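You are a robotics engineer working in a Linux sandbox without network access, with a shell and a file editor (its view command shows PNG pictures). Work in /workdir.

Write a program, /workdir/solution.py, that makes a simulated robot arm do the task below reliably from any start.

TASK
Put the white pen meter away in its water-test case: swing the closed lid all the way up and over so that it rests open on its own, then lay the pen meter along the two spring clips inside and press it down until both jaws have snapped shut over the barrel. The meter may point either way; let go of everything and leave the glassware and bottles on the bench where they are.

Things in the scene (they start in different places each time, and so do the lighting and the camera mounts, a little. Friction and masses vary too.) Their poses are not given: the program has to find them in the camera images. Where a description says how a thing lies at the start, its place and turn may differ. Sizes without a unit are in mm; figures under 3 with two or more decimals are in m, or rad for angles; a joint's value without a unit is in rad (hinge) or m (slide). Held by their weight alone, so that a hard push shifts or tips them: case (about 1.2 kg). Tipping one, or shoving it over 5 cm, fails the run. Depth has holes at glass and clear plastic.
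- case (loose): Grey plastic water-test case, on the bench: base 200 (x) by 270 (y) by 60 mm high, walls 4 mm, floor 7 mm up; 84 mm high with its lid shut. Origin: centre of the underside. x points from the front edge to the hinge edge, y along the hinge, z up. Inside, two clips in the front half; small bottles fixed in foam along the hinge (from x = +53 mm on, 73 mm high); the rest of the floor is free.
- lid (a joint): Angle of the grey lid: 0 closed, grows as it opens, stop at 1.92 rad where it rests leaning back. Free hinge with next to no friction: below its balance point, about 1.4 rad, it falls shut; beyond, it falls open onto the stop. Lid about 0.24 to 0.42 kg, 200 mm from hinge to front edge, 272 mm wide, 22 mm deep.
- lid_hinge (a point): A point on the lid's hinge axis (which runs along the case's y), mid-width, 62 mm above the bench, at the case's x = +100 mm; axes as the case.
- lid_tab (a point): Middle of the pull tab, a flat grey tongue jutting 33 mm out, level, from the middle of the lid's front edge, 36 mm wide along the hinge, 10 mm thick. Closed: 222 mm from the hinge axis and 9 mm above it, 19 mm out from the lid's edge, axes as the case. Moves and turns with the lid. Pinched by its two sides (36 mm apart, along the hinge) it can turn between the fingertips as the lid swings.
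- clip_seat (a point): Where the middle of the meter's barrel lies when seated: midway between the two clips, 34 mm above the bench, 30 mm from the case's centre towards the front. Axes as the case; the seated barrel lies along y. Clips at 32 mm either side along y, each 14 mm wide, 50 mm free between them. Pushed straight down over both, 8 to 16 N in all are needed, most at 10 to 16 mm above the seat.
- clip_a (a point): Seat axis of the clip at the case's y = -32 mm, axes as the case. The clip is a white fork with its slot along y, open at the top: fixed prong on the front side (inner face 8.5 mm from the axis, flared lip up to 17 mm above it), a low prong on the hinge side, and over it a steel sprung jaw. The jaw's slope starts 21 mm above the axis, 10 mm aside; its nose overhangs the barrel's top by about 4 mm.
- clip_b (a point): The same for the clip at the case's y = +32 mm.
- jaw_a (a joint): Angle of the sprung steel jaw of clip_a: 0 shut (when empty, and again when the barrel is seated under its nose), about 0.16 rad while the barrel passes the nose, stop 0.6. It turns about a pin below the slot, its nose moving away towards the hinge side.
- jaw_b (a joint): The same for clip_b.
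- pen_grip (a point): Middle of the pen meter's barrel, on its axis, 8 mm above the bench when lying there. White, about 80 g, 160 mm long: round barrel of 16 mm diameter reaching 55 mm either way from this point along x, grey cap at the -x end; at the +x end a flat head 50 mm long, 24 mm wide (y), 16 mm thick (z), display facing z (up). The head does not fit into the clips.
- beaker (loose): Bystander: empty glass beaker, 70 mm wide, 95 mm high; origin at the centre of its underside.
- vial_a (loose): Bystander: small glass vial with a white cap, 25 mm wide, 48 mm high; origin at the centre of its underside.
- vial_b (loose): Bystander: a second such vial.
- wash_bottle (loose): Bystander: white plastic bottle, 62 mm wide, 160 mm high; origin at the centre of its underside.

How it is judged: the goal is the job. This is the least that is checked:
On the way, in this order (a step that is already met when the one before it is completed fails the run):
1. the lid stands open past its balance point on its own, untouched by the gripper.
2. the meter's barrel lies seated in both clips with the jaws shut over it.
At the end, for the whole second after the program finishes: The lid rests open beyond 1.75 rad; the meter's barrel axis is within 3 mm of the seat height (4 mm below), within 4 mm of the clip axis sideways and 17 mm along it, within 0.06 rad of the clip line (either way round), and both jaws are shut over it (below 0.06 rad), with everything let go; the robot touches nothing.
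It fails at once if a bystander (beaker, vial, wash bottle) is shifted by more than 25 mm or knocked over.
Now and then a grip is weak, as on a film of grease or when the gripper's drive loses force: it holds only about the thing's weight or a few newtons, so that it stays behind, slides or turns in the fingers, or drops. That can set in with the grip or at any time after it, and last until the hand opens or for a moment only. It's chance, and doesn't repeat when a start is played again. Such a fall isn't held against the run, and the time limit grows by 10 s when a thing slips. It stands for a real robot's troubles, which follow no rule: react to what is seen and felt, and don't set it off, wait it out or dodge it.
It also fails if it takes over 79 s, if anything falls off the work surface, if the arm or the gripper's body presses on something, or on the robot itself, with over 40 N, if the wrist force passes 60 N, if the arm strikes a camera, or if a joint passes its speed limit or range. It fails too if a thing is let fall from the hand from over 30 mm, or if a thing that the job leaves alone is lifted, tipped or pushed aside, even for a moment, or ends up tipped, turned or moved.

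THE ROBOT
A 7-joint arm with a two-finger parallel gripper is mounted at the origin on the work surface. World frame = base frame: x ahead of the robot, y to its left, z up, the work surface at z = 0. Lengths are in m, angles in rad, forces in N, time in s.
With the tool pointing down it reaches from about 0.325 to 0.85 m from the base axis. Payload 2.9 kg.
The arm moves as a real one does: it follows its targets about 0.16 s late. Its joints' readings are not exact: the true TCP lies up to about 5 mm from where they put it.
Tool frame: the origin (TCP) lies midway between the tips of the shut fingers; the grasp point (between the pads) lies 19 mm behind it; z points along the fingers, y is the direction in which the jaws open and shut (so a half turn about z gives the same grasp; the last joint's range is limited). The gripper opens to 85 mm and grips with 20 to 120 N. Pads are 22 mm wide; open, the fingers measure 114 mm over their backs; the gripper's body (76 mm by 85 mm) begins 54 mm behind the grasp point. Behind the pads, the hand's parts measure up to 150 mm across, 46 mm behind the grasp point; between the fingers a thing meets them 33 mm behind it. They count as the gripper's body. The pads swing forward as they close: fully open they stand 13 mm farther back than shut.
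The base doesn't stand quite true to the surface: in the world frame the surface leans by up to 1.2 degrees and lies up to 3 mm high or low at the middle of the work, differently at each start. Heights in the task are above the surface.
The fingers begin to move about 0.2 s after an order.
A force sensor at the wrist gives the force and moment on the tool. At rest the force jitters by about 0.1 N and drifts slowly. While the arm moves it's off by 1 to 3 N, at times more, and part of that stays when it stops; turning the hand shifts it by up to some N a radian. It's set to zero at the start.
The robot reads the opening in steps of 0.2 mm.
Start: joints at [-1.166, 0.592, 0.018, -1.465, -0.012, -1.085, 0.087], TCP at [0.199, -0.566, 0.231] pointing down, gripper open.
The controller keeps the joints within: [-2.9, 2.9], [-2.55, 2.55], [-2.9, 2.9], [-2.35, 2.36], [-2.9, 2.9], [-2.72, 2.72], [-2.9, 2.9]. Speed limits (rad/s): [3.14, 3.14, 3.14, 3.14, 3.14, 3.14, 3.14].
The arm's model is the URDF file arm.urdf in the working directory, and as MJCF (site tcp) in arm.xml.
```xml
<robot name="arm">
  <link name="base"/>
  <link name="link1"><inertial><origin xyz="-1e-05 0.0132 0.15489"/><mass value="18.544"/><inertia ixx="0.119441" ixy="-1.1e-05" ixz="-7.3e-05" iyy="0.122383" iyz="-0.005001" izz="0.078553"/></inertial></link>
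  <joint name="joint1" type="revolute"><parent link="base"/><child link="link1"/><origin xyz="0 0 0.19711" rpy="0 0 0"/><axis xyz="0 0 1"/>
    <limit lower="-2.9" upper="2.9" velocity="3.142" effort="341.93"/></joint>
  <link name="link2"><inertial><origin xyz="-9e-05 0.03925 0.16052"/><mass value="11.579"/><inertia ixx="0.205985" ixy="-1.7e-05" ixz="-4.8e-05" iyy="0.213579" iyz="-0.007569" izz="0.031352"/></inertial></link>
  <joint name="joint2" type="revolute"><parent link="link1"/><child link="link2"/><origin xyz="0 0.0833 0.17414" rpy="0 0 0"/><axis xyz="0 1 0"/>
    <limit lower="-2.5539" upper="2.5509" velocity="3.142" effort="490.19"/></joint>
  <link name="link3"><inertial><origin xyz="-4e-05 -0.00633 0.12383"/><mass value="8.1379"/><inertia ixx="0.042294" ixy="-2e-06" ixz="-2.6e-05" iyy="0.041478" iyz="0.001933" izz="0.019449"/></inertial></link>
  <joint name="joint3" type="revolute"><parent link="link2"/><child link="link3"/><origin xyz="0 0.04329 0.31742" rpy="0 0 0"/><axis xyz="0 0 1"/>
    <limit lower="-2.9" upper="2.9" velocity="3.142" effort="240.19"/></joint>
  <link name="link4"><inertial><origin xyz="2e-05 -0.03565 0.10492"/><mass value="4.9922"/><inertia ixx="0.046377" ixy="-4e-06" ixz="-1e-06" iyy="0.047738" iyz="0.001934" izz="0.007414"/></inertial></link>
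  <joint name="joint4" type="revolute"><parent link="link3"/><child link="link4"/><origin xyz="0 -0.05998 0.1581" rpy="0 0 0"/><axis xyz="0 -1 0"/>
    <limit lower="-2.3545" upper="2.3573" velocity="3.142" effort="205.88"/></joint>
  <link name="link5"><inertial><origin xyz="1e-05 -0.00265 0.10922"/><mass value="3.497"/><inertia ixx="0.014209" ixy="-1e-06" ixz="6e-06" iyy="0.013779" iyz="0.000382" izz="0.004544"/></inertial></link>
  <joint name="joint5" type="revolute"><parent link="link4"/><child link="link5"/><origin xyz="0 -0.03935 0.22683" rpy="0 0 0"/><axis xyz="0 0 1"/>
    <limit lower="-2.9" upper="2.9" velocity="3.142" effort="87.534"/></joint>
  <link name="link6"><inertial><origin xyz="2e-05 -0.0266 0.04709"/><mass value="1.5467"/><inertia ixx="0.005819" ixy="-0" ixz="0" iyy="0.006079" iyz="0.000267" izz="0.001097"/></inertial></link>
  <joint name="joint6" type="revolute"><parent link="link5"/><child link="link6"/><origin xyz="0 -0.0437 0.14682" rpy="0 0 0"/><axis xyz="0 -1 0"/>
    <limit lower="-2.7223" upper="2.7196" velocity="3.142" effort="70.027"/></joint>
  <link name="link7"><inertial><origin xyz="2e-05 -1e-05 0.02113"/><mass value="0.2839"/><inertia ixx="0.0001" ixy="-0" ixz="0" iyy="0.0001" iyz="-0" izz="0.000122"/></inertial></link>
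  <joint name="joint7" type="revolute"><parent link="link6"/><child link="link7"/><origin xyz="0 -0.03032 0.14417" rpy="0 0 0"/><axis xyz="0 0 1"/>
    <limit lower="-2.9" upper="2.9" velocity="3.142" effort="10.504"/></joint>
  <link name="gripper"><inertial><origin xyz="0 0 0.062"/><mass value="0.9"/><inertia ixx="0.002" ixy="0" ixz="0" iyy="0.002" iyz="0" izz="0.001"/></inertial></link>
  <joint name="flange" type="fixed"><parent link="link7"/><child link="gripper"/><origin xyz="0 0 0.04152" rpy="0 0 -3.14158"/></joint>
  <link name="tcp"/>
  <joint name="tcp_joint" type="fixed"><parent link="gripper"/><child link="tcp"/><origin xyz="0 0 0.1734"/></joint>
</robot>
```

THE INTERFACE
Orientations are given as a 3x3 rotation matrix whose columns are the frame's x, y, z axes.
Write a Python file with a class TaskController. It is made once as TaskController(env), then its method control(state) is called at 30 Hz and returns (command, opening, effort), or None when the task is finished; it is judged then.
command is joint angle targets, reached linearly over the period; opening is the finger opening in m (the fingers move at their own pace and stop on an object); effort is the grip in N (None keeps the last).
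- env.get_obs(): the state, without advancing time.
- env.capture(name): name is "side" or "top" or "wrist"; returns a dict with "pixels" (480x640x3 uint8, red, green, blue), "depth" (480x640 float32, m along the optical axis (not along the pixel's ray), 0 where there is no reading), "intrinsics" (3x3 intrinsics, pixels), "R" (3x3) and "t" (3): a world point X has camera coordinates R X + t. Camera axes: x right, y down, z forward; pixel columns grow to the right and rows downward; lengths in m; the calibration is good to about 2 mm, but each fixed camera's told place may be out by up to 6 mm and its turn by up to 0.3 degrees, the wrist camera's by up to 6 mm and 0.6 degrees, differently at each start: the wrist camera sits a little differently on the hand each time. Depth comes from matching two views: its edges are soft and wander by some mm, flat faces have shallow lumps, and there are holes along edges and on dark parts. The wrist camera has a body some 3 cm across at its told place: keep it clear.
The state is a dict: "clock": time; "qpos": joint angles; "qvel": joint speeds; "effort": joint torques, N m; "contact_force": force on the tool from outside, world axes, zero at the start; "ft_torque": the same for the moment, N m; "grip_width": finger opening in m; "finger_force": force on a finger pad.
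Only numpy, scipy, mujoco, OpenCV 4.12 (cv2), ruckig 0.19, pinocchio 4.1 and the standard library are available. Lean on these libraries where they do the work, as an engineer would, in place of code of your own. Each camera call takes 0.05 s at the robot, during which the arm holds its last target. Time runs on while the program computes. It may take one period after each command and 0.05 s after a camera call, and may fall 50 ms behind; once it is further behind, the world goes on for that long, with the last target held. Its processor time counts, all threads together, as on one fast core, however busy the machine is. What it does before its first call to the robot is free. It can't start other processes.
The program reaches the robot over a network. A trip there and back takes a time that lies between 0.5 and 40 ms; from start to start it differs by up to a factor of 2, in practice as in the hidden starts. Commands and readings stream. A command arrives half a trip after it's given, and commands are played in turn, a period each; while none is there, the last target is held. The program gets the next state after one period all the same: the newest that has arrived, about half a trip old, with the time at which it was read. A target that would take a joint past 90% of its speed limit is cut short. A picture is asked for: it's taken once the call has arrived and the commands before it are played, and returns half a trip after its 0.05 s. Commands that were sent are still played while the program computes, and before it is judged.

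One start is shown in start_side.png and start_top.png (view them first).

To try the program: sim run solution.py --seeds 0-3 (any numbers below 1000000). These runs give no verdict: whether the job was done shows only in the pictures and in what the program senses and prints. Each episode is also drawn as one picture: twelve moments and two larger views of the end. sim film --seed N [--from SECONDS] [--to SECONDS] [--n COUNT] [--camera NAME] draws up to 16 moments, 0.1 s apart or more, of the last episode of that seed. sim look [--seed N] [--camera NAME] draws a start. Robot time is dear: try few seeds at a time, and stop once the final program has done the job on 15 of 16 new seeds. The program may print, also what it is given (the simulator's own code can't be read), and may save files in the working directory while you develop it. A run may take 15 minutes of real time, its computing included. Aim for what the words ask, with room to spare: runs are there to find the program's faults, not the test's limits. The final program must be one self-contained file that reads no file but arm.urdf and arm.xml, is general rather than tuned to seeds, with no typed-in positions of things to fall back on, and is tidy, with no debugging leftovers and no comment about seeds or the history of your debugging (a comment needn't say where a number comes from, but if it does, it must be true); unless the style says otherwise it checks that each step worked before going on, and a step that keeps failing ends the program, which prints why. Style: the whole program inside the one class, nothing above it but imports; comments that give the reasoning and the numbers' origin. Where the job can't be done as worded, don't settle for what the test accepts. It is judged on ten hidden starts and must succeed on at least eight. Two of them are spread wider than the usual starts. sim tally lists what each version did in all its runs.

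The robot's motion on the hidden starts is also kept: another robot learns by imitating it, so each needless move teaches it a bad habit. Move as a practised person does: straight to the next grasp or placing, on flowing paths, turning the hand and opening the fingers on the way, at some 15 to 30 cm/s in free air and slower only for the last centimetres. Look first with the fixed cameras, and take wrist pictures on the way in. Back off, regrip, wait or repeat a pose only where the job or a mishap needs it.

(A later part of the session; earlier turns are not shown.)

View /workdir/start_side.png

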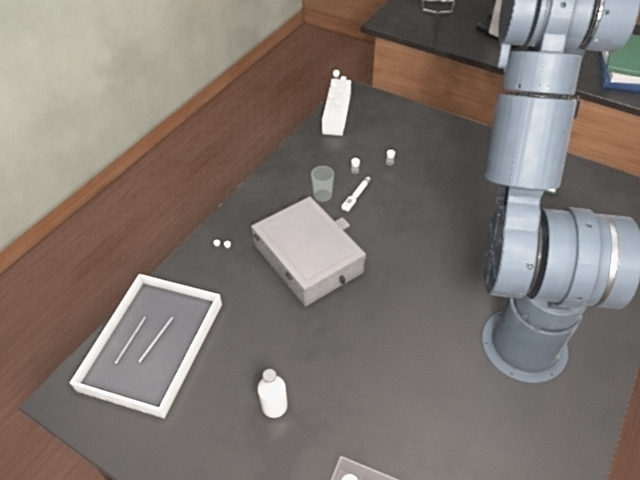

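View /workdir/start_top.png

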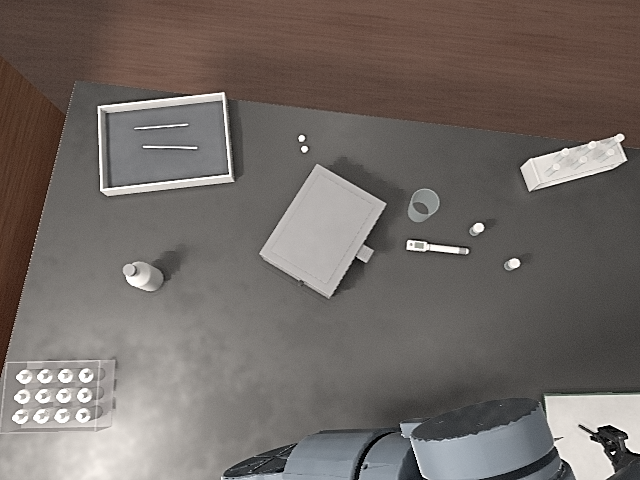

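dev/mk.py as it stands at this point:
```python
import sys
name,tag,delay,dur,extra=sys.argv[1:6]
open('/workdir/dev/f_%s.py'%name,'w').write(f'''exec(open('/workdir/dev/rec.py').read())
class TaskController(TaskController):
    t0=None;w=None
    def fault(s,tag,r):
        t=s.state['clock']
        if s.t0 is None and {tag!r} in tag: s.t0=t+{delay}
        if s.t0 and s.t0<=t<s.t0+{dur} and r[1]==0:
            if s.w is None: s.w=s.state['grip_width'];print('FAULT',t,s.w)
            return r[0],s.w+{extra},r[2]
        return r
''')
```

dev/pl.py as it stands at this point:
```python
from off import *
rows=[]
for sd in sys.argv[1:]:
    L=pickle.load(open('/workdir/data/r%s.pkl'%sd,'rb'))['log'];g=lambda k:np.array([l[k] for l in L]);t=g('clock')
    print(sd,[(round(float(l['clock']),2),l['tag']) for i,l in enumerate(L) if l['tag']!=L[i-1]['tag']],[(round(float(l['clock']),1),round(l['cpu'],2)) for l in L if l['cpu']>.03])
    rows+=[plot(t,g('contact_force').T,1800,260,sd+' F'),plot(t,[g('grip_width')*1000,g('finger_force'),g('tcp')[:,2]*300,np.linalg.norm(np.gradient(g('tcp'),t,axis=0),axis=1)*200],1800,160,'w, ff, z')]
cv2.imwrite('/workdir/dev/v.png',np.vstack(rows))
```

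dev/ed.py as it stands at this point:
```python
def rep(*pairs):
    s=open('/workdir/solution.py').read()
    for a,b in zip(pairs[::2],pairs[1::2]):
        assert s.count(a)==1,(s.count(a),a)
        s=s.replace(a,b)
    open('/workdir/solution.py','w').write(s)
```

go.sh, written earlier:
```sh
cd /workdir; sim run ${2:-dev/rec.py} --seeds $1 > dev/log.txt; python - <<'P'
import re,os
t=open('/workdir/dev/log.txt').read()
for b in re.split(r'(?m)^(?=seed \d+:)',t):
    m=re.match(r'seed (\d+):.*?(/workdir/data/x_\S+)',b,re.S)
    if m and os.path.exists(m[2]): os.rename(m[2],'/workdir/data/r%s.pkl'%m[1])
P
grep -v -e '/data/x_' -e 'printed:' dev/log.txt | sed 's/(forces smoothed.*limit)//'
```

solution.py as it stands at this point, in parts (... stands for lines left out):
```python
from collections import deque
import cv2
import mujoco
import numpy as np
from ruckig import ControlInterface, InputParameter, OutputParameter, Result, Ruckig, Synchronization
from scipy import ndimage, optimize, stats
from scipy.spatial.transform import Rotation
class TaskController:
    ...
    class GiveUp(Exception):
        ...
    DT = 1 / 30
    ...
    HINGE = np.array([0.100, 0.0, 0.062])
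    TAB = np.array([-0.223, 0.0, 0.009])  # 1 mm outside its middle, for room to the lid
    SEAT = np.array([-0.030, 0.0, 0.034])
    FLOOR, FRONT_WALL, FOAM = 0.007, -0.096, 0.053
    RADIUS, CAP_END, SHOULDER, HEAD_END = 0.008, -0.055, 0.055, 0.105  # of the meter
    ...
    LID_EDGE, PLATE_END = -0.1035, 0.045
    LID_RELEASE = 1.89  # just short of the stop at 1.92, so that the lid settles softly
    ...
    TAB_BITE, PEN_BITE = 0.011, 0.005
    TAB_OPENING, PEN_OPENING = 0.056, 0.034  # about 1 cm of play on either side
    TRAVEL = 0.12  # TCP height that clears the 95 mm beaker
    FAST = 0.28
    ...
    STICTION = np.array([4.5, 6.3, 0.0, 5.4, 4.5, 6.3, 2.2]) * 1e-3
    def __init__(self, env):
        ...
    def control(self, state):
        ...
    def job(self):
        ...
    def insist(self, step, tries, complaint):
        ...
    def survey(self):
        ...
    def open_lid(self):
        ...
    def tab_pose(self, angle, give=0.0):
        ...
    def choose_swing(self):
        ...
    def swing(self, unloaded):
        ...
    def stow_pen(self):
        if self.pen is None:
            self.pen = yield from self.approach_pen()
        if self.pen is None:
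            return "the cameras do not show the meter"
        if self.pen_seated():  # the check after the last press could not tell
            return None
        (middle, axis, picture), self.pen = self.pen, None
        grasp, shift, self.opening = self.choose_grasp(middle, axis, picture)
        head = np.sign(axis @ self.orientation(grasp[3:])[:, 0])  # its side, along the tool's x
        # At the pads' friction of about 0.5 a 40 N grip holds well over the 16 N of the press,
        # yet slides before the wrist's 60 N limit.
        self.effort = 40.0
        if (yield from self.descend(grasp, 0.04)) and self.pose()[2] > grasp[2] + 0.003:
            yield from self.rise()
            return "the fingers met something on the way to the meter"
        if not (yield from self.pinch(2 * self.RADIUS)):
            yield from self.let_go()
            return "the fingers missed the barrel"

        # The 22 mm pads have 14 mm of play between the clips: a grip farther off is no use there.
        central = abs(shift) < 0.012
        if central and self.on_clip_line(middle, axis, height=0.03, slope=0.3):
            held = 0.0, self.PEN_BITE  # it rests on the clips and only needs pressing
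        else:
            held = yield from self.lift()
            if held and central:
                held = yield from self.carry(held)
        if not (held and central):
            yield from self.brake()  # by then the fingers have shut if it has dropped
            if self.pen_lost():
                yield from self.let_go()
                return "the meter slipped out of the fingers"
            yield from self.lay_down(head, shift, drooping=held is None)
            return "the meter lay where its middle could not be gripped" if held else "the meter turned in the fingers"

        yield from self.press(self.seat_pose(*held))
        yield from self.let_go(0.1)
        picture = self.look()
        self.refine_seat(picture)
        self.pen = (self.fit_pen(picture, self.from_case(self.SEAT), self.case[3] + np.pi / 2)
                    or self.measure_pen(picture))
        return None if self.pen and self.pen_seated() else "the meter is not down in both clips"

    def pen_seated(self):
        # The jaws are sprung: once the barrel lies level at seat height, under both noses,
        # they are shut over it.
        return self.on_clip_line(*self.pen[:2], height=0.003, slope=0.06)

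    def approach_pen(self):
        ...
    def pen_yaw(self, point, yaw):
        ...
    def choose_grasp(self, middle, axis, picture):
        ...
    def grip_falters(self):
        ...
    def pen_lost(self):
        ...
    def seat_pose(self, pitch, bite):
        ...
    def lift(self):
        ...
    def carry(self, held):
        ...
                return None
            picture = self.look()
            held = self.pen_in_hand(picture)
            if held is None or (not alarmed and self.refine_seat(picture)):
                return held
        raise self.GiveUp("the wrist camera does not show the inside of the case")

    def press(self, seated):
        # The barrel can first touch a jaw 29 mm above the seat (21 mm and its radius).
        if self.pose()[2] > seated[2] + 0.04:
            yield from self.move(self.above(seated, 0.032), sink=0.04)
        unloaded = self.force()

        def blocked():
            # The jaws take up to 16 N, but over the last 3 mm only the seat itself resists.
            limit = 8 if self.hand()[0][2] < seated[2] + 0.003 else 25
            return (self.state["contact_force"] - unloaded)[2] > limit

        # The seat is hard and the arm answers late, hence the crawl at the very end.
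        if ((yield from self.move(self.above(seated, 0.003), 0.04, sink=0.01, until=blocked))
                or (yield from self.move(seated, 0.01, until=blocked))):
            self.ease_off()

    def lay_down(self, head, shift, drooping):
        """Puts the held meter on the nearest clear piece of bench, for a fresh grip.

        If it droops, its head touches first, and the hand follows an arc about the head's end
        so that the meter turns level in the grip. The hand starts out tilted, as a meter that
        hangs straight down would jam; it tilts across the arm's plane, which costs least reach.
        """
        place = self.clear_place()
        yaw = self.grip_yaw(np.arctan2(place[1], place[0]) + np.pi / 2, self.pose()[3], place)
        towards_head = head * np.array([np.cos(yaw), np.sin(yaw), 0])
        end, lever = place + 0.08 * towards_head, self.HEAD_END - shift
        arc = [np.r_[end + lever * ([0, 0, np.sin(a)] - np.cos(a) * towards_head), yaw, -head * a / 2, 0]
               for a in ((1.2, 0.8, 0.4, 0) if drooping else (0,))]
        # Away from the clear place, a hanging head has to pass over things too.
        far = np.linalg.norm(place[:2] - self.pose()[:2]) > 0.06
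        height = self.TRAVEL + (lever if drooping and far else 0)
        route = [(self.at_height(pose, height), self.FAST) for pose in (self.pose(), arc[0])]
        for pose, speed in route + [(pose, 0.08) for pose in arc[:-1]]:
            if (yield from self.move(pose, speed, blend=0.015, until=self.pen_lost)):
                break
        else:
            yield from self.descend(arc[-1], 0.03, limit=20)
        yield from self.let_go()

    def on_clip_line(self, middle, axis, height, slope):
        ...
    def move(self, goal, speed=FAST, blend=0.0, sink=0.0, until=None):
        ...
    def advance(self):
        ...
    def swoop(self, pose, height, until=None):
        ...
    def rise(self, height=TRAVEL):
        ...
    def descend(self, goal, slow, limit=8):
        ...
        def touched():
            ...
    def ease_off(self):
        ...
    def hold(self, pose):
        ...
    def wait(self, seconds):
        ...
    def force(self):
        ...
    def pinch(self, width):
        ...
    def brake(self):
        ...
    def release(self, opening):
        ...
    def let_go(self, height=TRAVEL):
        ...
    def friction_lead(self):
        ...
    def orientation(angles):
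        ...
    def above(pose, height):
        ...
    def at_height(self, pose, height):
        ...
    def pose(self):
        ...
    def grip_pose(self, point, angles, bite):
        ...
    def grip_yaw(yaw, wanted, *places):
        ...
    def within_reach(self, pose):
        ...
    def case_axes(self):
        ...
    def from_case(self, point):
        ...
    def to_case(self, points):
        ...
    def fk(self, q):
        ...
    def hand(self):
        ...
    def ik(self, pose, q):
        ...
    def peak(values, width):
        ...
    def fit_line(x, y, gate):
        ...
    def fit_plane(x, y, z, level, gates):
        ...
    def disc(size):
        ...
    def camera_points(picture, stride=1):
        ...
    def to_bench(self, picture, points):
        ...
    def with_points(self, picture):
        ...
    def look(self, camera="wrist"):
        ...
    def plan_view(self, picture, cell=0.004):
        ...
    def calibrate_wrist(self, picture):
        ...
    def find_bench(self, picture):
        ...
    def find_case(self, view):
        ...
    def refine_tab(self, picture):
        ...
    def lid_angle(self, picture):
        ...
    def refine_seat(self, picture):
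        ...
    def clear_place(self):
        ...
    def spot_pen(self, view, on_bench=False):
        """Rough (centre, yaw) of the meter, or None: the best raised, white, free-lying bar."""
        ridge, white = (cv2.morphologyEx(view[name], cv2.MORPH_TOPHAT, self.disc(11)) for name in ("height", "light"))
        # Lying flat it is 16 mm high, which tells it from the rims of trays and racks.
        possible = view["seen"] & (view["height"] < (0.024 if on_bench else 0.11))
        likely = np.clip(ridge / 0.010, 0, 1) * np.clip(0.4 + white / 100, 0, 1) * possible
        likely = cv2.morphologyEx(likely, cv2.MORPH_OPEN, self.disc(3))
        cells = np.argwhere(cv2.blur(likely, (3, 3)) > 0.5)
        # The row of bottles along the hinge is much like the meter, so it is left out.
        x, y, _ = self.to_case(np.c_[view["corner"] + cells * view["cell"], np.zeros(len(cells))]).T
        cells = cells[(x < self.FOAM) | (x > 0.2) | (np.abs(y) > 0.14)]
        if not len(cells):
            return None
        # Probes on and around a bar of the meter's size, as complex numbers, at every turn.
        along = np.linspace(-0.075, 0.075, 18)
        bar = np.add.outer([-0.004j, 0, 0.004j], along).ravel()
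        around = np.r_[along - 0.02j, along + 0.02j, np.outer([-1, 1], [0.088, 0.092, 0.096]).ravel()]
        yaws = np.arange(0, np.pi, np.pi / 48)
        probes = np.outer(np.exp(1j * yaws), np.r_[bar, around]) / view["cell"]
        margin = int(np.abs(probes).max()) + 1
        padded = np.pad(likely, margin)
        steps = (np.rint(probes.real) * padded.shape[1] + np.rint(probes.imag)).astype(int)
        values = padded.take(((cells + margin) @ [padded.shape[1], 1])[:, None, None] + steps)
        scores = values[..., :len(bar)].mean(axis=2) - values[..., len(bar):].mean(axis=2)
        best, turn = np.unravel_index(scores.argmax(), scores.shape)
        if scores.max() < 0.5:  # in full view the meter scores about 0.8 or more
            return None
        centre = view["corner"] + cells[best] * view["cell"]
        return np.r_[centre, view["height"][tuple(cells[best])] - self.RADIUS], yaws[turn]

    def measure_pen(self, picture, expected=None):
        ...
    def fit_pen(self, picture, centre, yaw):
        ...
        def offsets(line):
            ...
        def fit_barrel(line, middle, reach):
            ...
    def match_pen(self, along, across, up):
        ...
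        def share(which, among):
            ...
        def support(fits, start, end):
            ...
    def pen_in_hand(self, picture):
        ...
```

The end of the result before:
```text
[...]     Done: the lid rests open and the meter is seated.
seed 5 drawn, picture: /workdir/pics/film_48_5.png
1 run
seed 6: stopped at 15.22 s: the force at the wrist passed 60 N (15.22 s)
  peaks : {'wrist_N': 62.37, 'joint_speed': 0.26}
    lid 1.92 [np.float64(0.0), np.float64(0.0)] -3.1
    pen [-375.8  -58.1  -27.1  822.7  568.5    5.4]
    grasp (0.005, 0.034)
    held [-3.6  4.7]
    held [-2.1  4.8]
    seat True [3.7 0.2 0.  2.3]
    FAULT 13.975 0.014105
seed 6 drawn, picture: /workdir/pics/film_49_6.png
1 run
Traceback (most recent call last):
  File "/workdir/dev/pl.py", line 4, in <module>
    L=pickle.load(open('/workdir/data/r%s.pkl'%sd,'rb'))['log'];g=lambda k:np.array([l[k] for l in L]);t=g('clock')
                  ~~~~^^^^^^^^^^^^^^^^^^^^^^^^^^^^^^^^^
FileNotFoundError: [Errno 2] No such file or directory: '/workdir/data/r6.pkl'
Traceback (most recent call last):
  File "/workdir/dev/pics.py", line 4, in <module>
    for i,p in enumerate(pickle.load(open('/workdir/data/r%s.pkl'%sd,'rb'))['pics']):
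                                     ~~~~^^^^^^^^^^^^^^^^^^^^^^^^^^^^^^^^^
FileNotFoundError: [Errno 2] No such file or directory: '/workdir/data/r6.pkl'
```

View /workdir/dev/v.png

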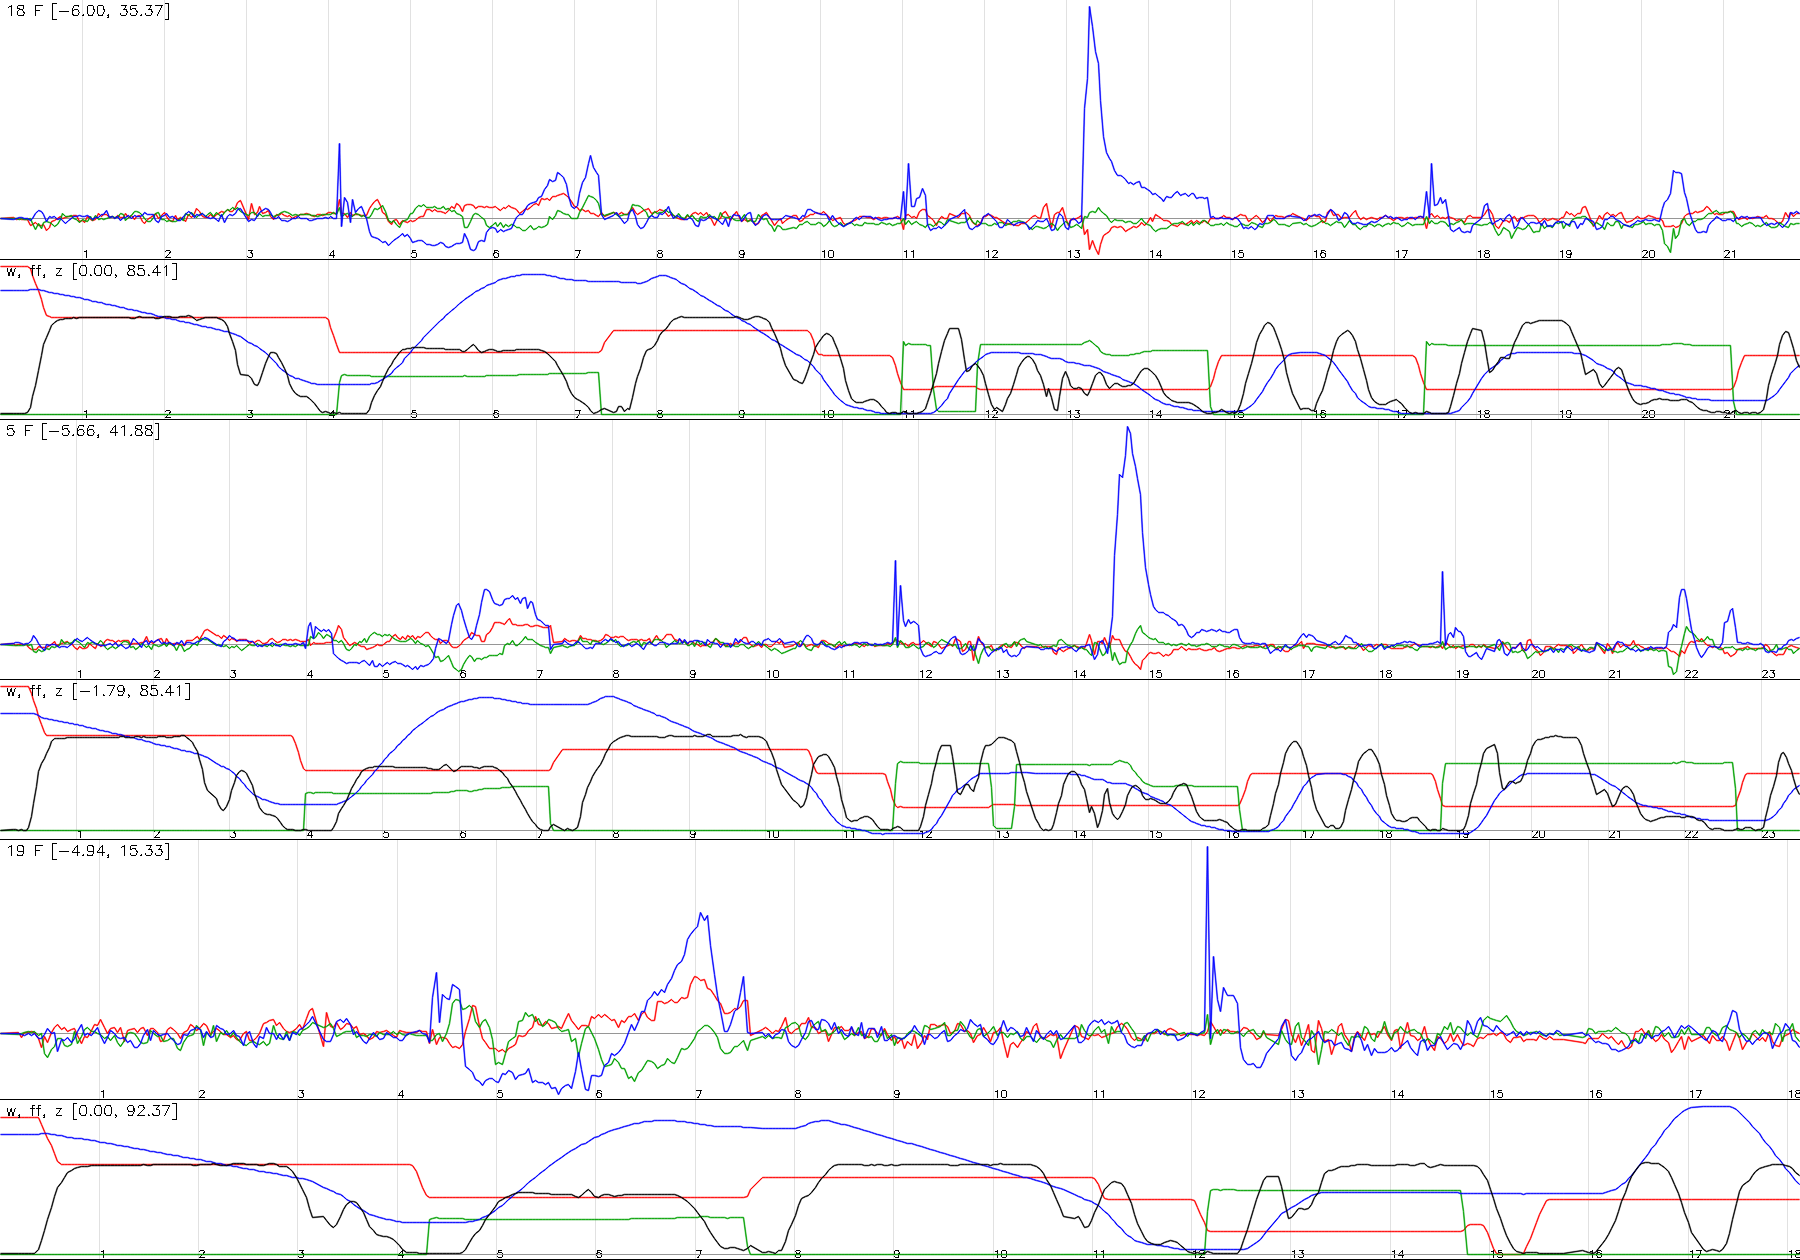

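```bash
cd /workdir; python - <<'E'
s=open('solution.py').read()
def cut(a,b,new):
    global s
    i=s.index(a);j=s.index(b,i);s=s[:i]+new+s[j:]
cut("    def press(","    def lay_down",'''    def press(self, seated):
        unloaded, trusted = self.force(), True

        def stopped():
            nonlocal trusted
            trusted = trusted and not self.grip_falters()
            # The jaws take up to 16 N, but over the last 3 mm only the seat itself resists.
            limit = 8 if self.hand()[0][2] < seated[2] + 0.003 else 25
            # Fingers that have lost the meter would come down on top of it.
            return self.pen_lost() or (self.state["contact_force"] - unloaded)[2] > limit

        # The barrel can first touch a jaw 29 mm above the seat (21 mm and its radius). The seat
        # is hard and the arm answers late, hence a crawl at the very end, or all through the
        # clips if the meter may have shifted in the fingers since it was measured.
        crawl = 0.01
        for height, speed, sink in ((0.032, self.FAST, 0.04), (0.003, 0.04, crawl), (0.0, crawl, 0.0)):
            if self.pose()[2] < seated[2] + height:
                continue
            goal = self.above(seated, height)
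            if (yield from self.move(goal, speed if trusted else crawl, sink=sink, until=stopped)):
                if not self.pen_lost():
                    self.ease_off()
                return

''')
open('solution.py','w').write(s)
E
sh dev/go.sh 6 dev/f_drop3.py; python dev/mk.py turn3 press 0.0 0.2 0.00176; sh dev/go.sh 20 dev/f_turn3.py;  python dev/mk.py weak carry/swoop 0.3 4.2 0.0017; sh dev/go.sh 21 dev/f_weak.py; python dev/pl.py 6 20 21 > /dev/null
```

View /workdir/dev/v.png

```text
seed 6: ran (20.33 s)
  peaks : {'wrist_N': 10.44, 'joint_speed': 0.26}
    lid 1.92 [np.float64(0.0), np.float64(0.0)] -3.1
    pen [-375.8  -58.1  -27.1  822.7  568.5    5.4]
    grasp (0.005, 0.034)
    held [-3.6  4.7]
    held [-2.1  4.8]
    seat True [3.7 0.2 0.  2.3]
    FAULT 13.975 0.014105
    seat True [-0.2 -0.1 -0.   3.1]
    pen [  -3.3   -5.    14.9   -1.8 1000.     6.1]
    15.6 s: the meter is not down in both clips.
    grasp (0.005, 0.034)
    seat True [-0.1  0.1 -0.   3.3]
    pen [   0.3   -5.     0.    -3.1 1000.     6.8]
    Done: the lid rests open and the meter is seated.
seed 6 drawn, picture: /workdir/pics/film_50_6.png
1 run
seed 20: ran (26.9 s)
  peaks : {'wrist_N': 11.35, 'joint_speed': 0.32}
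    lid 1.86 [np.float64(0.0), np.float64(0.0)] -3.1
    pen [-414.4  164.1  -27.1 -495.2 -868.7  -10.8]
    grasp (0.005, 0.034)
    13.4 s: the meter slipped out of the fingers.
    pen [-414.2  163.1  -27.2 -492.4 -870.3  -11.7]
    grasp (0.005, 0.034)
    held [-16.2   4.6]
    held [-14.8   4.6]
    seat True [ 2.4 -0.   0.8 10.9]
    FAULT 17.7667 0.014105
    seat True [ 0.9 -1.8 -0.  -1.8]
    pen [  -0.7    7.     2.9    6.6 -996.5  -83. ]
    22.4 s: the meter is not down in both clips.
    grasp (0.005, 0.034)
    seat True [ 0.7 -0.6  0.   1.2]
    pen [  -0.1    3.     0.5   13.7 -999.5  -28. ]
    Done: the lid rests open and the meter is seated.
seed 20 drawn, picture: /workdir/pics/film_51_20.png
1 run
seed 21: ran (19.46 s)
  peaks : {'wrist_N': 11.82, 'joint_speed': 0.44}
    lid 1.86 [np.float64(0.0), np.float64(0.0)] -3.1
    pen [-226.4 -113.3  -26.7  -86.9 -996.2   -6.5]
    grasp (0.005, 0.034)
    held [-10.4   5.4]
    FAULT 11.7417 0.014105
    held [-15.    5.5]
    held [-13.    5.6]
    seat True [-4.1 -0.  -1.4 -0.4]
    seat True [-0.5  1.1  0.2 -1.2]
    pen [   0.5    5.     0.5    5.2 -999.9  -16.4]
    Done: the lid rests open and the meter is seated.
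seed 21 drawn, picture: /workdir/pics/film_52_21.png
1 run
```

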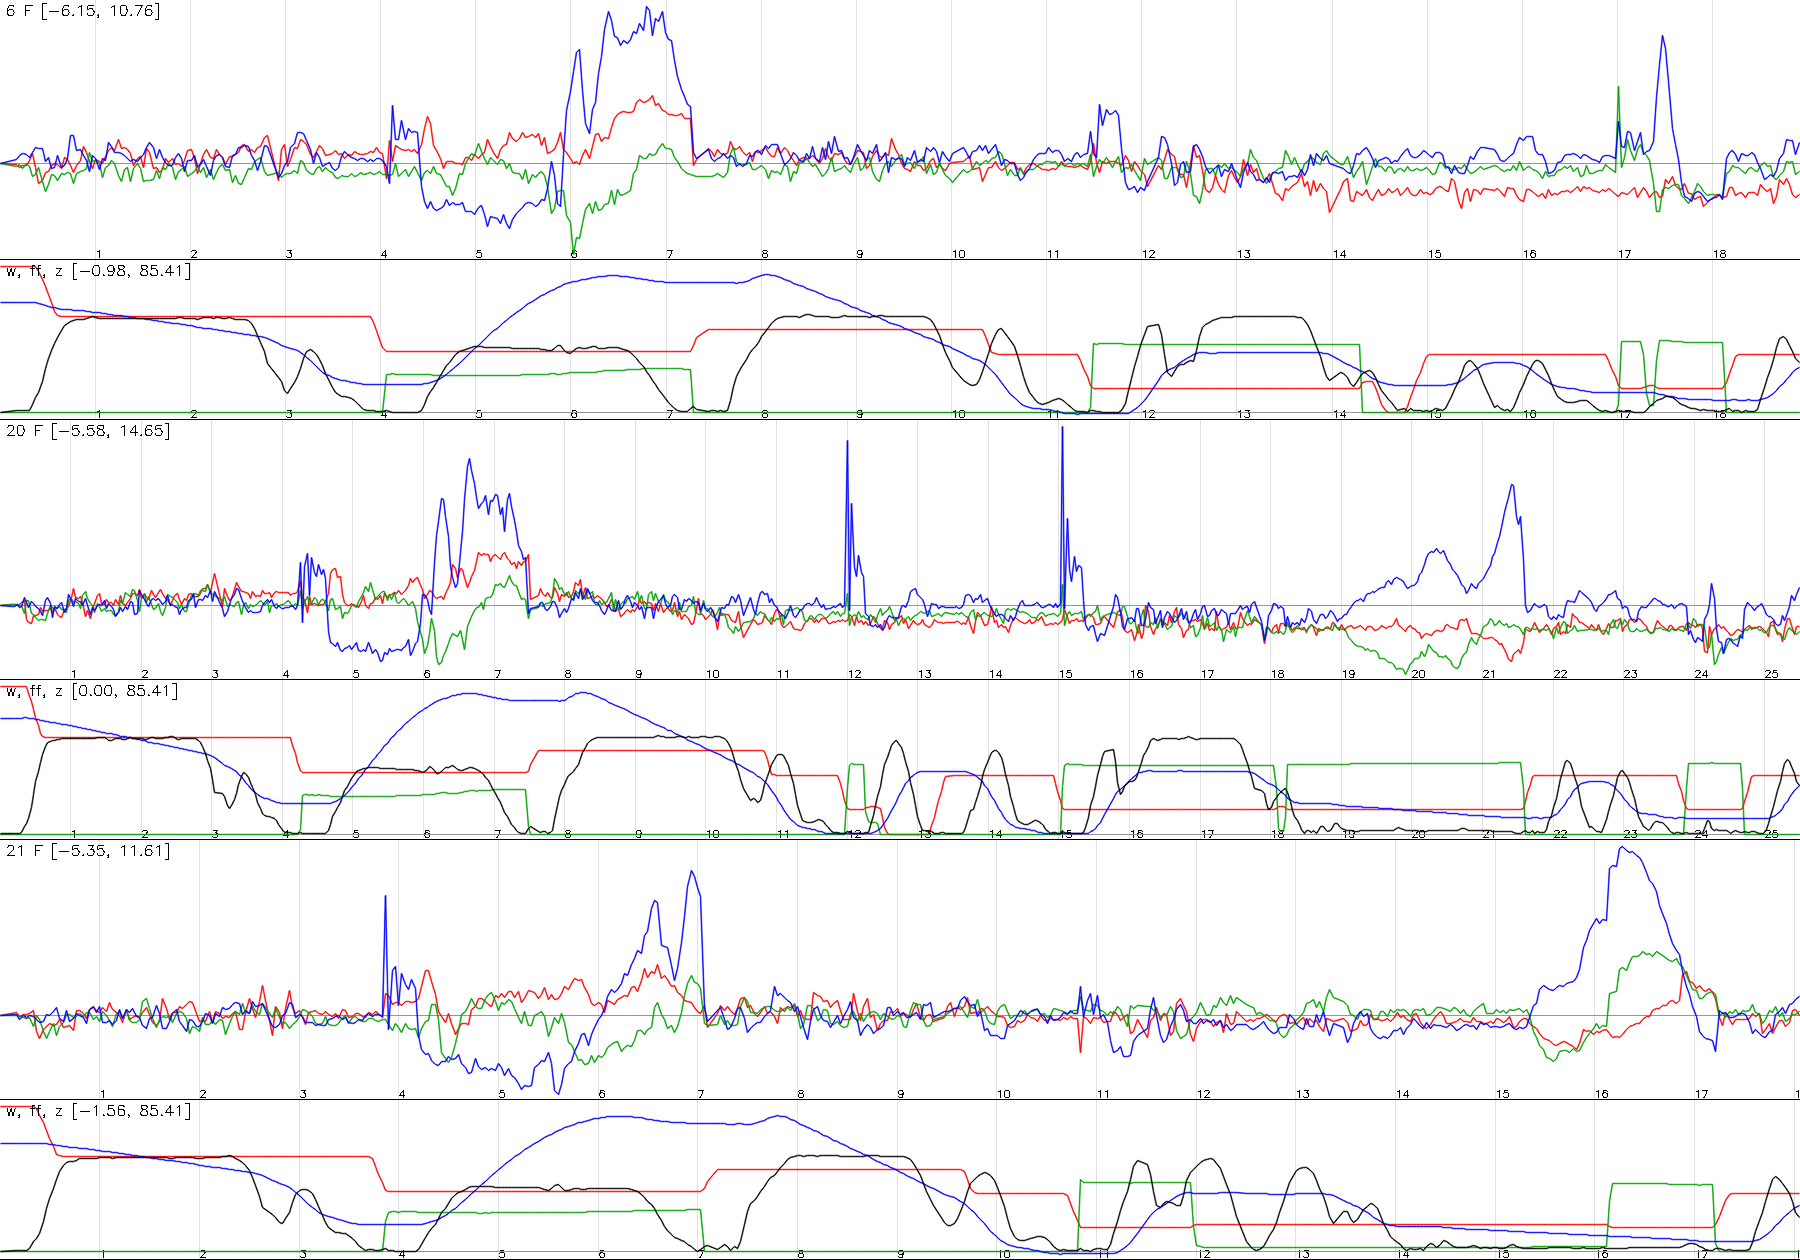

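```bash
cd /workdir; python - <<'E'
import sys;sys.path.insert(0,'dev')
from ed import rep
rep('''        # they are shut over it.
        return self.on_clip_line(*self.pen[:2], height=0.003, slope=0.06)''','''        # they are shut over it. The height measures to about 0.6 mm, and a barrel that one
        # clip holds up by the permitted 0.06 rad is 1.9 mm high at its middle.
        return self.on_clip_line(*self.pen[:2], height=0.0017, slope=0.06)''',
'''        # At the pads' friction of about 0.5 a 40 N grip holds well over the 16 N of the press,
        # yet slides before the wrist's 60 N limit.
''','''        # In a 40 N grip the barrel was seen to slide at about 40 N: well over the 16 N of the
        # press, yet under the wrist's 60 N limit.
''',
"            yield from self.brake()  # by then the fingers have shut if it has dropped","            yield from self.brake()  # meanwhile the fingers shut, if it has dropped",
"        # Probes on and around","        # Probes on and around")
E
sed -n 66,400p solution.py; awk 'length>120{print FILENAME": "FNR": "length}' solution.py; grep -n "print(" solution.py; wc -l solution.py
```

```text
        self.state = state
        self.forces.append(state["contact_force"])
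        try:
            next(self.script)
        except StopIteration:
            return None
        except self.GiveUp as reason:
            print(f"Giving up: {reason}.")
            return None
        return self.q + self.friction_lead(), self.opening, self.effort

    # --------------------------------------------------------------------------- the job

    def job(self):
        self.survey()
        yield from self.insist(self.open_lid, 5, "the lid cannot be opened")
        yield from self.insist(self.stow_pen, 8, "the meter cannot be seated in its clips")
        print("Done: the lid rests open and the meter is seated.")

    def insist(self, step, tries, complaint):
        """Runs a step, which returns what went wrong, until nothing does."""
        for _ in range(tries):
            trouble = yield from step()
            if not trouble:
                return
            print(f"{self.state['clock']:.1f} s: {trouble}.")
        raise self.GiveUp(complaint)

    def survey(self):
        self.q = self.q_before = self.state["qpos"].copy()
        top = self.env.capture("top")
        if not any(self.calibrate_wrist(self.env.capture("wrist")) for _ in range(3)):
            raise self.GiveUp("the wrist camera does not show the finger pads")
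        self.find_bench(top)
        self.overview = self.plan_view(self.with_points(top))
        self.case = self.find_case(self.overview)
        self.pen_spot = self.spot_pen(self.overview, on_bench=True)
        p, R = self.hand()
        self.hold(np.r_[p, Rotation.from_matrix(R * [1, -1, -1]).as_euler("ZYX")])

    # --------------------------------------------------------------------------- the lid

    def open_lid(self):
        # The lightest grip lets the tab turn between the pads most freely.
        self.opening, self.effort = self.TAB_OPENING, 20.0
        self.choose_swing()
        yield from self.swoop(self.tab_pose(0), self.TRAVEL + 0.01)
        if not self.refine_tab(self.look()):
            return "the wrist camera does not show the tab"
        if (yield from self.descend(self.tab_pose(0), 0.06)):
            return "the fingers met something on the way to the tab"
        unloaded = self.force()
        if not (yield from self.pinch(0.036)):
            yield from self.release(self.TAB_OPENING)
            return "the fingers missed the tab"
        angle = yield from self.swing(unloaded)
        yield from self.release(0.048)
        if angle < 1.2:  # well short of the balance point at 1.4: no need to look
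            return "the lid did not come up with the fingers"
        # A lid that got away near its balance point takes a moment to fall either way.
        for camera in ("wrist", "side") * 4:
            angle = self.lid_angle(self.look(camera))
            if angle > 1.7 or angle < 0.2:
                break
            yield from self.wait(0.15)
        if not angle > 1.7:
            return "the lid fell shut"
        # Leave towards the front, rising a little to pass over the lid's rim.
        away = np.r_[self.case_axes() @ [-0.055, 0, 0.02], 0, 0, 0]
        yield from self.move(self.pose() + away, blend=0.035)
        return None

    def tab_pose(self, angle, give=0.0):
        """The hand's pose on the tab at a lid angle, `give` farther from the hinge."""
        tab = self.TAB * (1 + give / np.linalg.norm(self.TAB))
        pivot = self.from_case(self.HINGE + Rotation.from_euler("y", angle).apply(tab))
        lean = np.interp(angle, [0, self.LID_RELEASE], self.leans)
        return self.grip_pose(pivot, [self.case[3] + self.tab_turn, lean, 0], self.TAB_BITE)

    def choose_swing(self):
        """Picks the hand's turn, and the least lean that keeps both ends in reach."""
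        self.tab_turn, self.leans = 0.0, [0.0, 0.0]
        ends = self.tab_pose(0), self.tab_pose(self.LID_RELEASE)
        self.tab_turn = self.grip_yaw(self.case[3], self.pose()[3], *ends) - self.case[3]
        for end, angles in enumerate(([0.0], [1.5, self.LID_RELEASE])):
            for lean in sorted(np.linspace(-0.6, 0.6, 13), key=abs):
                self.leans[end] = lean
                if all(self.within_reach(self.tab_pose(angle)) for angle in angles):
                    break
            else:
                raise self.GiveUp("the lid's swing is out of reach")

    def swing(self, unloaded):
        """Takes the tab round the hinge and returns the angle at which that ended."""
        otg, arc, now = Ruckig(1, self.DT), InputParameter(1), OutputParameter(1)
        arc.target_position = [self.LID_RELEASE]
        arc.max_velocity, arc.max_acceleration, arc.max_jerk = [0.85], [1.8], [8.0]  # 19 cm/s
        give, result = 0.0, Result.Working
        while result == Result.Working:
            result = otg.update(arc, now)
            now.pass_to_input(arc)
            angle, before = now.new_position[0], self.pose()
            # The arm is stiff and the case light: on an exact circle it pulls hard enough to
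            # lift the hinge side. So the radius shrinks by 3 mm towards the top and yields to
            # the radial force, aiming at a light push, which the bench takes.
            spoke = self.hand()[0] + [0, 0, self.TAB_BITE] - self.from_case(self.HINGE)
            load = self.state["contact_force"] - unloaded
            push = load @ spoke / np.linalg.norm(spoke)
            give += 0.0004 * (push - 3.0 * np.sin(angle)) * self.DT
            self.hold(self.tab_pose(angle, give - 0.003 * np.sin(angle) ** 2))
            yield
            jammed = np.linalg.norm(load) > 35
            if self.state["grip_width"] < 0.03 or (jammed and angle > 1.6):
                self.plan.current_velocity = list((self.pose() - before) / self.DT)
                break
            if jammed:  # let go here it would slam shut, so take it back down
                arc.target_position = [0.0]
        return angle

    # --------------------------------------------------------------------- the pen meter

    def stow_pen(self):
        if self.pen is None:
            self.pen = yield from self.approach_pen()
        if self.pen is None:
            return "the cameras do not show the meter"
        if self.pen_seated():  # the check after the last press could not tell
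            return None
        (middle, axis, picture), self.pen = self.pen, None
        grasp, shift, self.opening = self.choose_grasp(middle, axis, picture)
        head = np.sign(axis @ self.orientation(grasp[3:])[:, 0])  # its side, along the tool's x
        # In a 40 N grip the barrel was seen to slide at about 40 N: well over the 16 N of the
        # press, yet under the wrist's 60 N limit.
        self.effort = 40.0
        if (yield from self.descend(grasp, 0.04)) and self.pose()[2] > grasp[2] + 0.003:
            yield from self.rise()
            return "the fingers met something on the way to the meter"
        if not (yield from self.pinch(2 * self.RADIUS)):
            yield from self.let_go()
            return "the fingers missed the barrel"

        # The 22 mm pads have 14 mm of play between the clips: a grip farther off is no use there.
        central = abs(shift) < 0.012
        if central and self.on_clip_line(middle, axis, height=0.03, slope=0.3):
            held = 0.0, self.PEN_BITE  # it rests on the clips and only needs pressing
        else:
            held = yield from self.lift()
            if held and central:
                held = yield from self.carry(held)
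        if not (held and central):
            yield from self.brake()  # meanwhile the fingers shut, if it has dropped
            if self.pen_lost():
                yield from self.let_go()
                return "the meter slipped out of the fingers"
            yield from self.lay_down(head, shift, drooping=held is None)
            return "the meter lay where its middle could not be gripped" if held else "the meter turned in the fingers"

        yield from self.press(self.seat_pose(*held))
        yield from self.let_go(0.1)
        picture = self.look()
        self.refine_seat(picture)
        self.pen = (self.fit_pen(picture, self.from_case(self.SEAT), self.case[3] + np.pi / 2)
                    or self.measure_pen(picture))
        return None if self.pen and self.pen_seated() else "the meter is not down in both clips"

    def pen_seated(self):
        # The jaws are sprung: once the barrel lies level at seat height, under both noses,
        # they are shut over it. The height measures to about 0.6 mm, and a barrel that one
        # clip holds up by the permitted 0.06 rad is 1.9 mm high at its middle.
        return self.on_clip_line(*self.pen[:2], height=0.0017, slope=0.06)

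    def approach_pen(self):
        """Goes above the meter and returns its measurement. A lost meter is looked for first."""
        spot, self.pen_spot = self.pen_spot, None
        if spot is None:
            yield from self.brake()
            pen = self.measure_pen(self.look())
            if pen is None:
                spot = self.spot_pen(self.plan_view(self.look("top")), on_bench=True)
            if pen is None and spot is None:
                yield from self.rise(0.3)
                pen = self.measure_pen(self.look())
            if pen:
                spot = pen[0], np.arctan2(pen[1][1], pen[1][0])
                here = self.pose()
                if np.linalg.norm(pen[0][:2] - here[:2]) < 0.03 and abs(self.pen_yaw(*spot) - here[3]) < 0.2:
                    return pen
        if spot is None:
            return None
        yield from self.swoop(np.r_[spot[0], self.pen_yaw(*spot), 0, 0], self.TRAVEL - 0.01)
        return self.measure_pen(self.look(), spot)

    def pen_yaw(self, point, yaw):
        """The way round to grip that needs least turning from here on to the clips."""
        now = self.pose()[3]
        over_clips = self.seat_pose(0, 0)[3]
        arrived = np.linalg.norm(point[:2] - self.pose()[:2]) < 0.07
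        return self.grip_yaw(yaw, now if arrived else (now + over_clips) / 2, point)

    def choose_grasp(self, middle, axis, picture):
        """(pose, distance from the barrel's middle, opening) of the best grasp with room.

        First choice is 5 mm towards the heavy head, which then overhangs the clips less.
        """
        yaw = self.pen_yaw(middle, np.arctan2(axis[1], axis[0]))
        pitch = -np.arctan(axis[2] / (axis[:2] @ [np.cos(yaw), np.sin(yaw)]))
        pitch *= abs(pitch) > 0.05  # less than that is measuring error
        points = picture["points"][picture["solid"]]
        points = points[np.linalg.norm(points - middle, axis=1) < 0.15]
        for shift in (0.005, 0.0, 0.01, -0.005, 0.02, 0.03, 0.04, -0.02, -0.035):
            pose = self.grip_pose(middle + shift * axis, [yaw, pitch, 0], self.PEN_BITE)
            x, y, z = ((points - pose[:3]) @ self.orientation(pose[3:])).T
            # The hand's outline over the distance behind the tips, from wrist depth pictures
            # of the fingers and the given size of the body.
            thick = np.interp(-z, [0.04, 0.07, 0.073], [0.012, 0.019, 0.04])
            wide = np.interp(-z, [0.015, 0.017, 0.044, 0.055, 0.09], [0.008, 0.014, 0.015, 0.036, 0.05])
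            beside = (z < -0.002) & (np.abs(x) < thick) & (np.abs(y) > self.RADIUS + 0.003)
            for opening in (self.PEN_OPENING, 0.025):
                if np.sum(beside & (np.abs(y) < opening / 2 + wide)) < 10:
                    return pose, shift, opening
        raise self.GiveUp("there is no room for the fingers beside the meter")

    def grip_falters(self):
        return self.state["finger_force"] < self.effort / 2

    def pen_lost(self):
        return self.state["grip_width"] < self.RADIUS

    def seat_pose(self, pitch, bite):
        seat = self.from_case(self.SEAT)
        yaw = self.grip_yaw(self.case[3] + np.pi / 2, self.pose()[3], seat)
        return self.grip_pose(seat, [yaw, pitch, 0], bite)

    def lift(self):
        """Lifts the meter. Returns how it is held, or None if it slipped.

        Its 0.8 N is lost in the moving force sensor's error, so the camera has to tell
        whether it hangs down, before it is taken past the glassware and the case's wall.
        """
        goal = self.at_height(self.pose(), self.TRAVEL)
        # With a third of the way left the arm is braking already and coasts on to the top.
        if (yield from self.move(goal, blend=(goal - self.pose())[2] / 3, until=self.pen_lost)):
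            return None
        return self.pen_in_hand(self.look())

    def carry(self, held):
        """Brings the meter above the clips and measures both. Returns as `lift` does."""
        alarm = self.grip_falters
        for _ in range(4):
            alarmed = yield from self.swoop(self.seat_pose(*held), self.TRAVEL - 0.02, until=alarm)
            if alarmed:  # see what became of the meter; if it still lies well, go on
                alarm = self.pen_lost
                yield from self.brake()
            if self.pen_lost():
                return None
            picture = self.look()
            held = self.pen_in_hand(picture)
            if held is None or (not alarmed and self.refine_seat(picture)):
                return held
        raise self.GiveUp("the wrist camera does not show the inside of the case")

    def press(self, seated):
        unloaded, trusted = self.force(), True

        def stopped():
            nonlocal trusted
            trusted = trusted and not self.grip_falters()
            # The jaws take up to 16 N, but over the last 3 mm only the seat itself resists.
            limit = 8 if self.hand()[0][2] < seated[2] + 0.003 else 25
            # Fingers that have lost the meter would come down on top of it.
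            return self.pen_lost() or (self.state["contact_force"] - unloaded)[2] > limit

        # The barrel can first touch a jaw 29 mm above the seat (21 mm and its radius). The seat
        # is hard and the arm answers late, hence a crawl at the very end, or all through the
        # clips if the meter may have shifted in the fingers since it was measured.
        crawl = 0.01
        for height, speed, sink in ((0.032, self.FAST, 0.04), (0.003, 0.04, crawl), (0.0, crawl, 0.0)):
            if self.pose()[2] < seated[2] + height:
                continue
            goal = self.above(seated, height)
            if (yield from self.move(goal, speed if trusted else crawl, sink=sink, until=stopped)):
                if not self.pen_lost():
                    self.ease_off()
                return

    def lay_down(self, head, shift, drooping):
        """Puts the held meter on the nearest clear piece of bench, for a fresh grip.

        If it droops, its head touches first, and the hand follows an arc about the head's end
        so that the meter turns level in the grip. The hand starts out tilted, as a meter that
        hangs straight down would jam; it tilts across the arm's plane, which costs least reach.
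        """
        place = self.clear_place()
        yaw = self.grip_yaw(np.arctan2(place[1], place[0]) + np.pi / 2, self.pose()[3], place)
        towards_head = head * np.array([np.cos(yaw), np.sin(yaw), 0])
        end, lever = place + 0.08 * towards_head, self.HEAD_END - shift
        arc = [np.r_[end + lever * ([0, 0, np.sin(a)] - np.cos(a) * towards_head), yaw, -head * a / 2, 0]
               for a in ((1.2, 0.8, 0.4, 0) if drooping else (0,))]
        # Away from the clear place, a hanging head has to pass over things too.
        far = np.linalg.norm(place[:2] - self.pose()[:2]) > 0.06
        height = self.TRAVEL + (lever if drooping and far else 0)
        route = [(self.at_height(pose, height), self.FAST) for pose in (self.pose(), arc[0])]
        for pose, speed in route + [(pose, 0.08) for pose in arc[:-1]]:
            if (yield from self.move(pose, speed, blend=0.015, until=self.pen_lost)):
                break
        else:
            yield from self.descend(arc[-1], 0.03, limit=20)
        yield from self.let_go()

    def on_clip_line(self, middle, axis, height, slope):
        x, y, z = np.abs(self.to_case(middle) - self.SEAT)
        across, _, up = np.abs(axis @ self.case_axes())
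        return x < 0.005 and y < 0.015 and z < height and across < 0.06 and up < slope

    # ---------------------------------------------------------------------------- motion

    def move(self, goal, speed=FAST, blend=0.0, sink=0.0, until=None):
        """Moves straight to a pose. Returns True if `until` cut the move short.

        Moves flow into each other: with `blend` this one hands over that far before its
        goal, which rounds the corner; with `sink` it arrives going down at that speed.
        """
        way = np.abs(goal[:3] - self.pose()[:3]) + 1e-9
        self.plan.max_velocity = [max(sink, speed * way.max() / np.linalg.norm(way))] * 3 + [1.5] * 3
        self.plan.target_position, self.plan.target_velocity = list(goal), [0, 0, -sink, 0, 0, 0]
        while True:
            moving = self.advance()
            yield
            if until and until():
                return True
            left = goal - self.pose()
            if not moving or (np.linalg.norm(left[:3]) < blend and np.abs(left[3:]).max() < 0.15):
                return False

    def advance(self):
solution.py: 880: 121
73:            print(f"Giving up: {reason}.")
83:        print("Done: the lid rests open and the meter is seated.")
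91:            print(f"{self.state['clock']:.1f} s: {trouble}.")
902 solution.py
```

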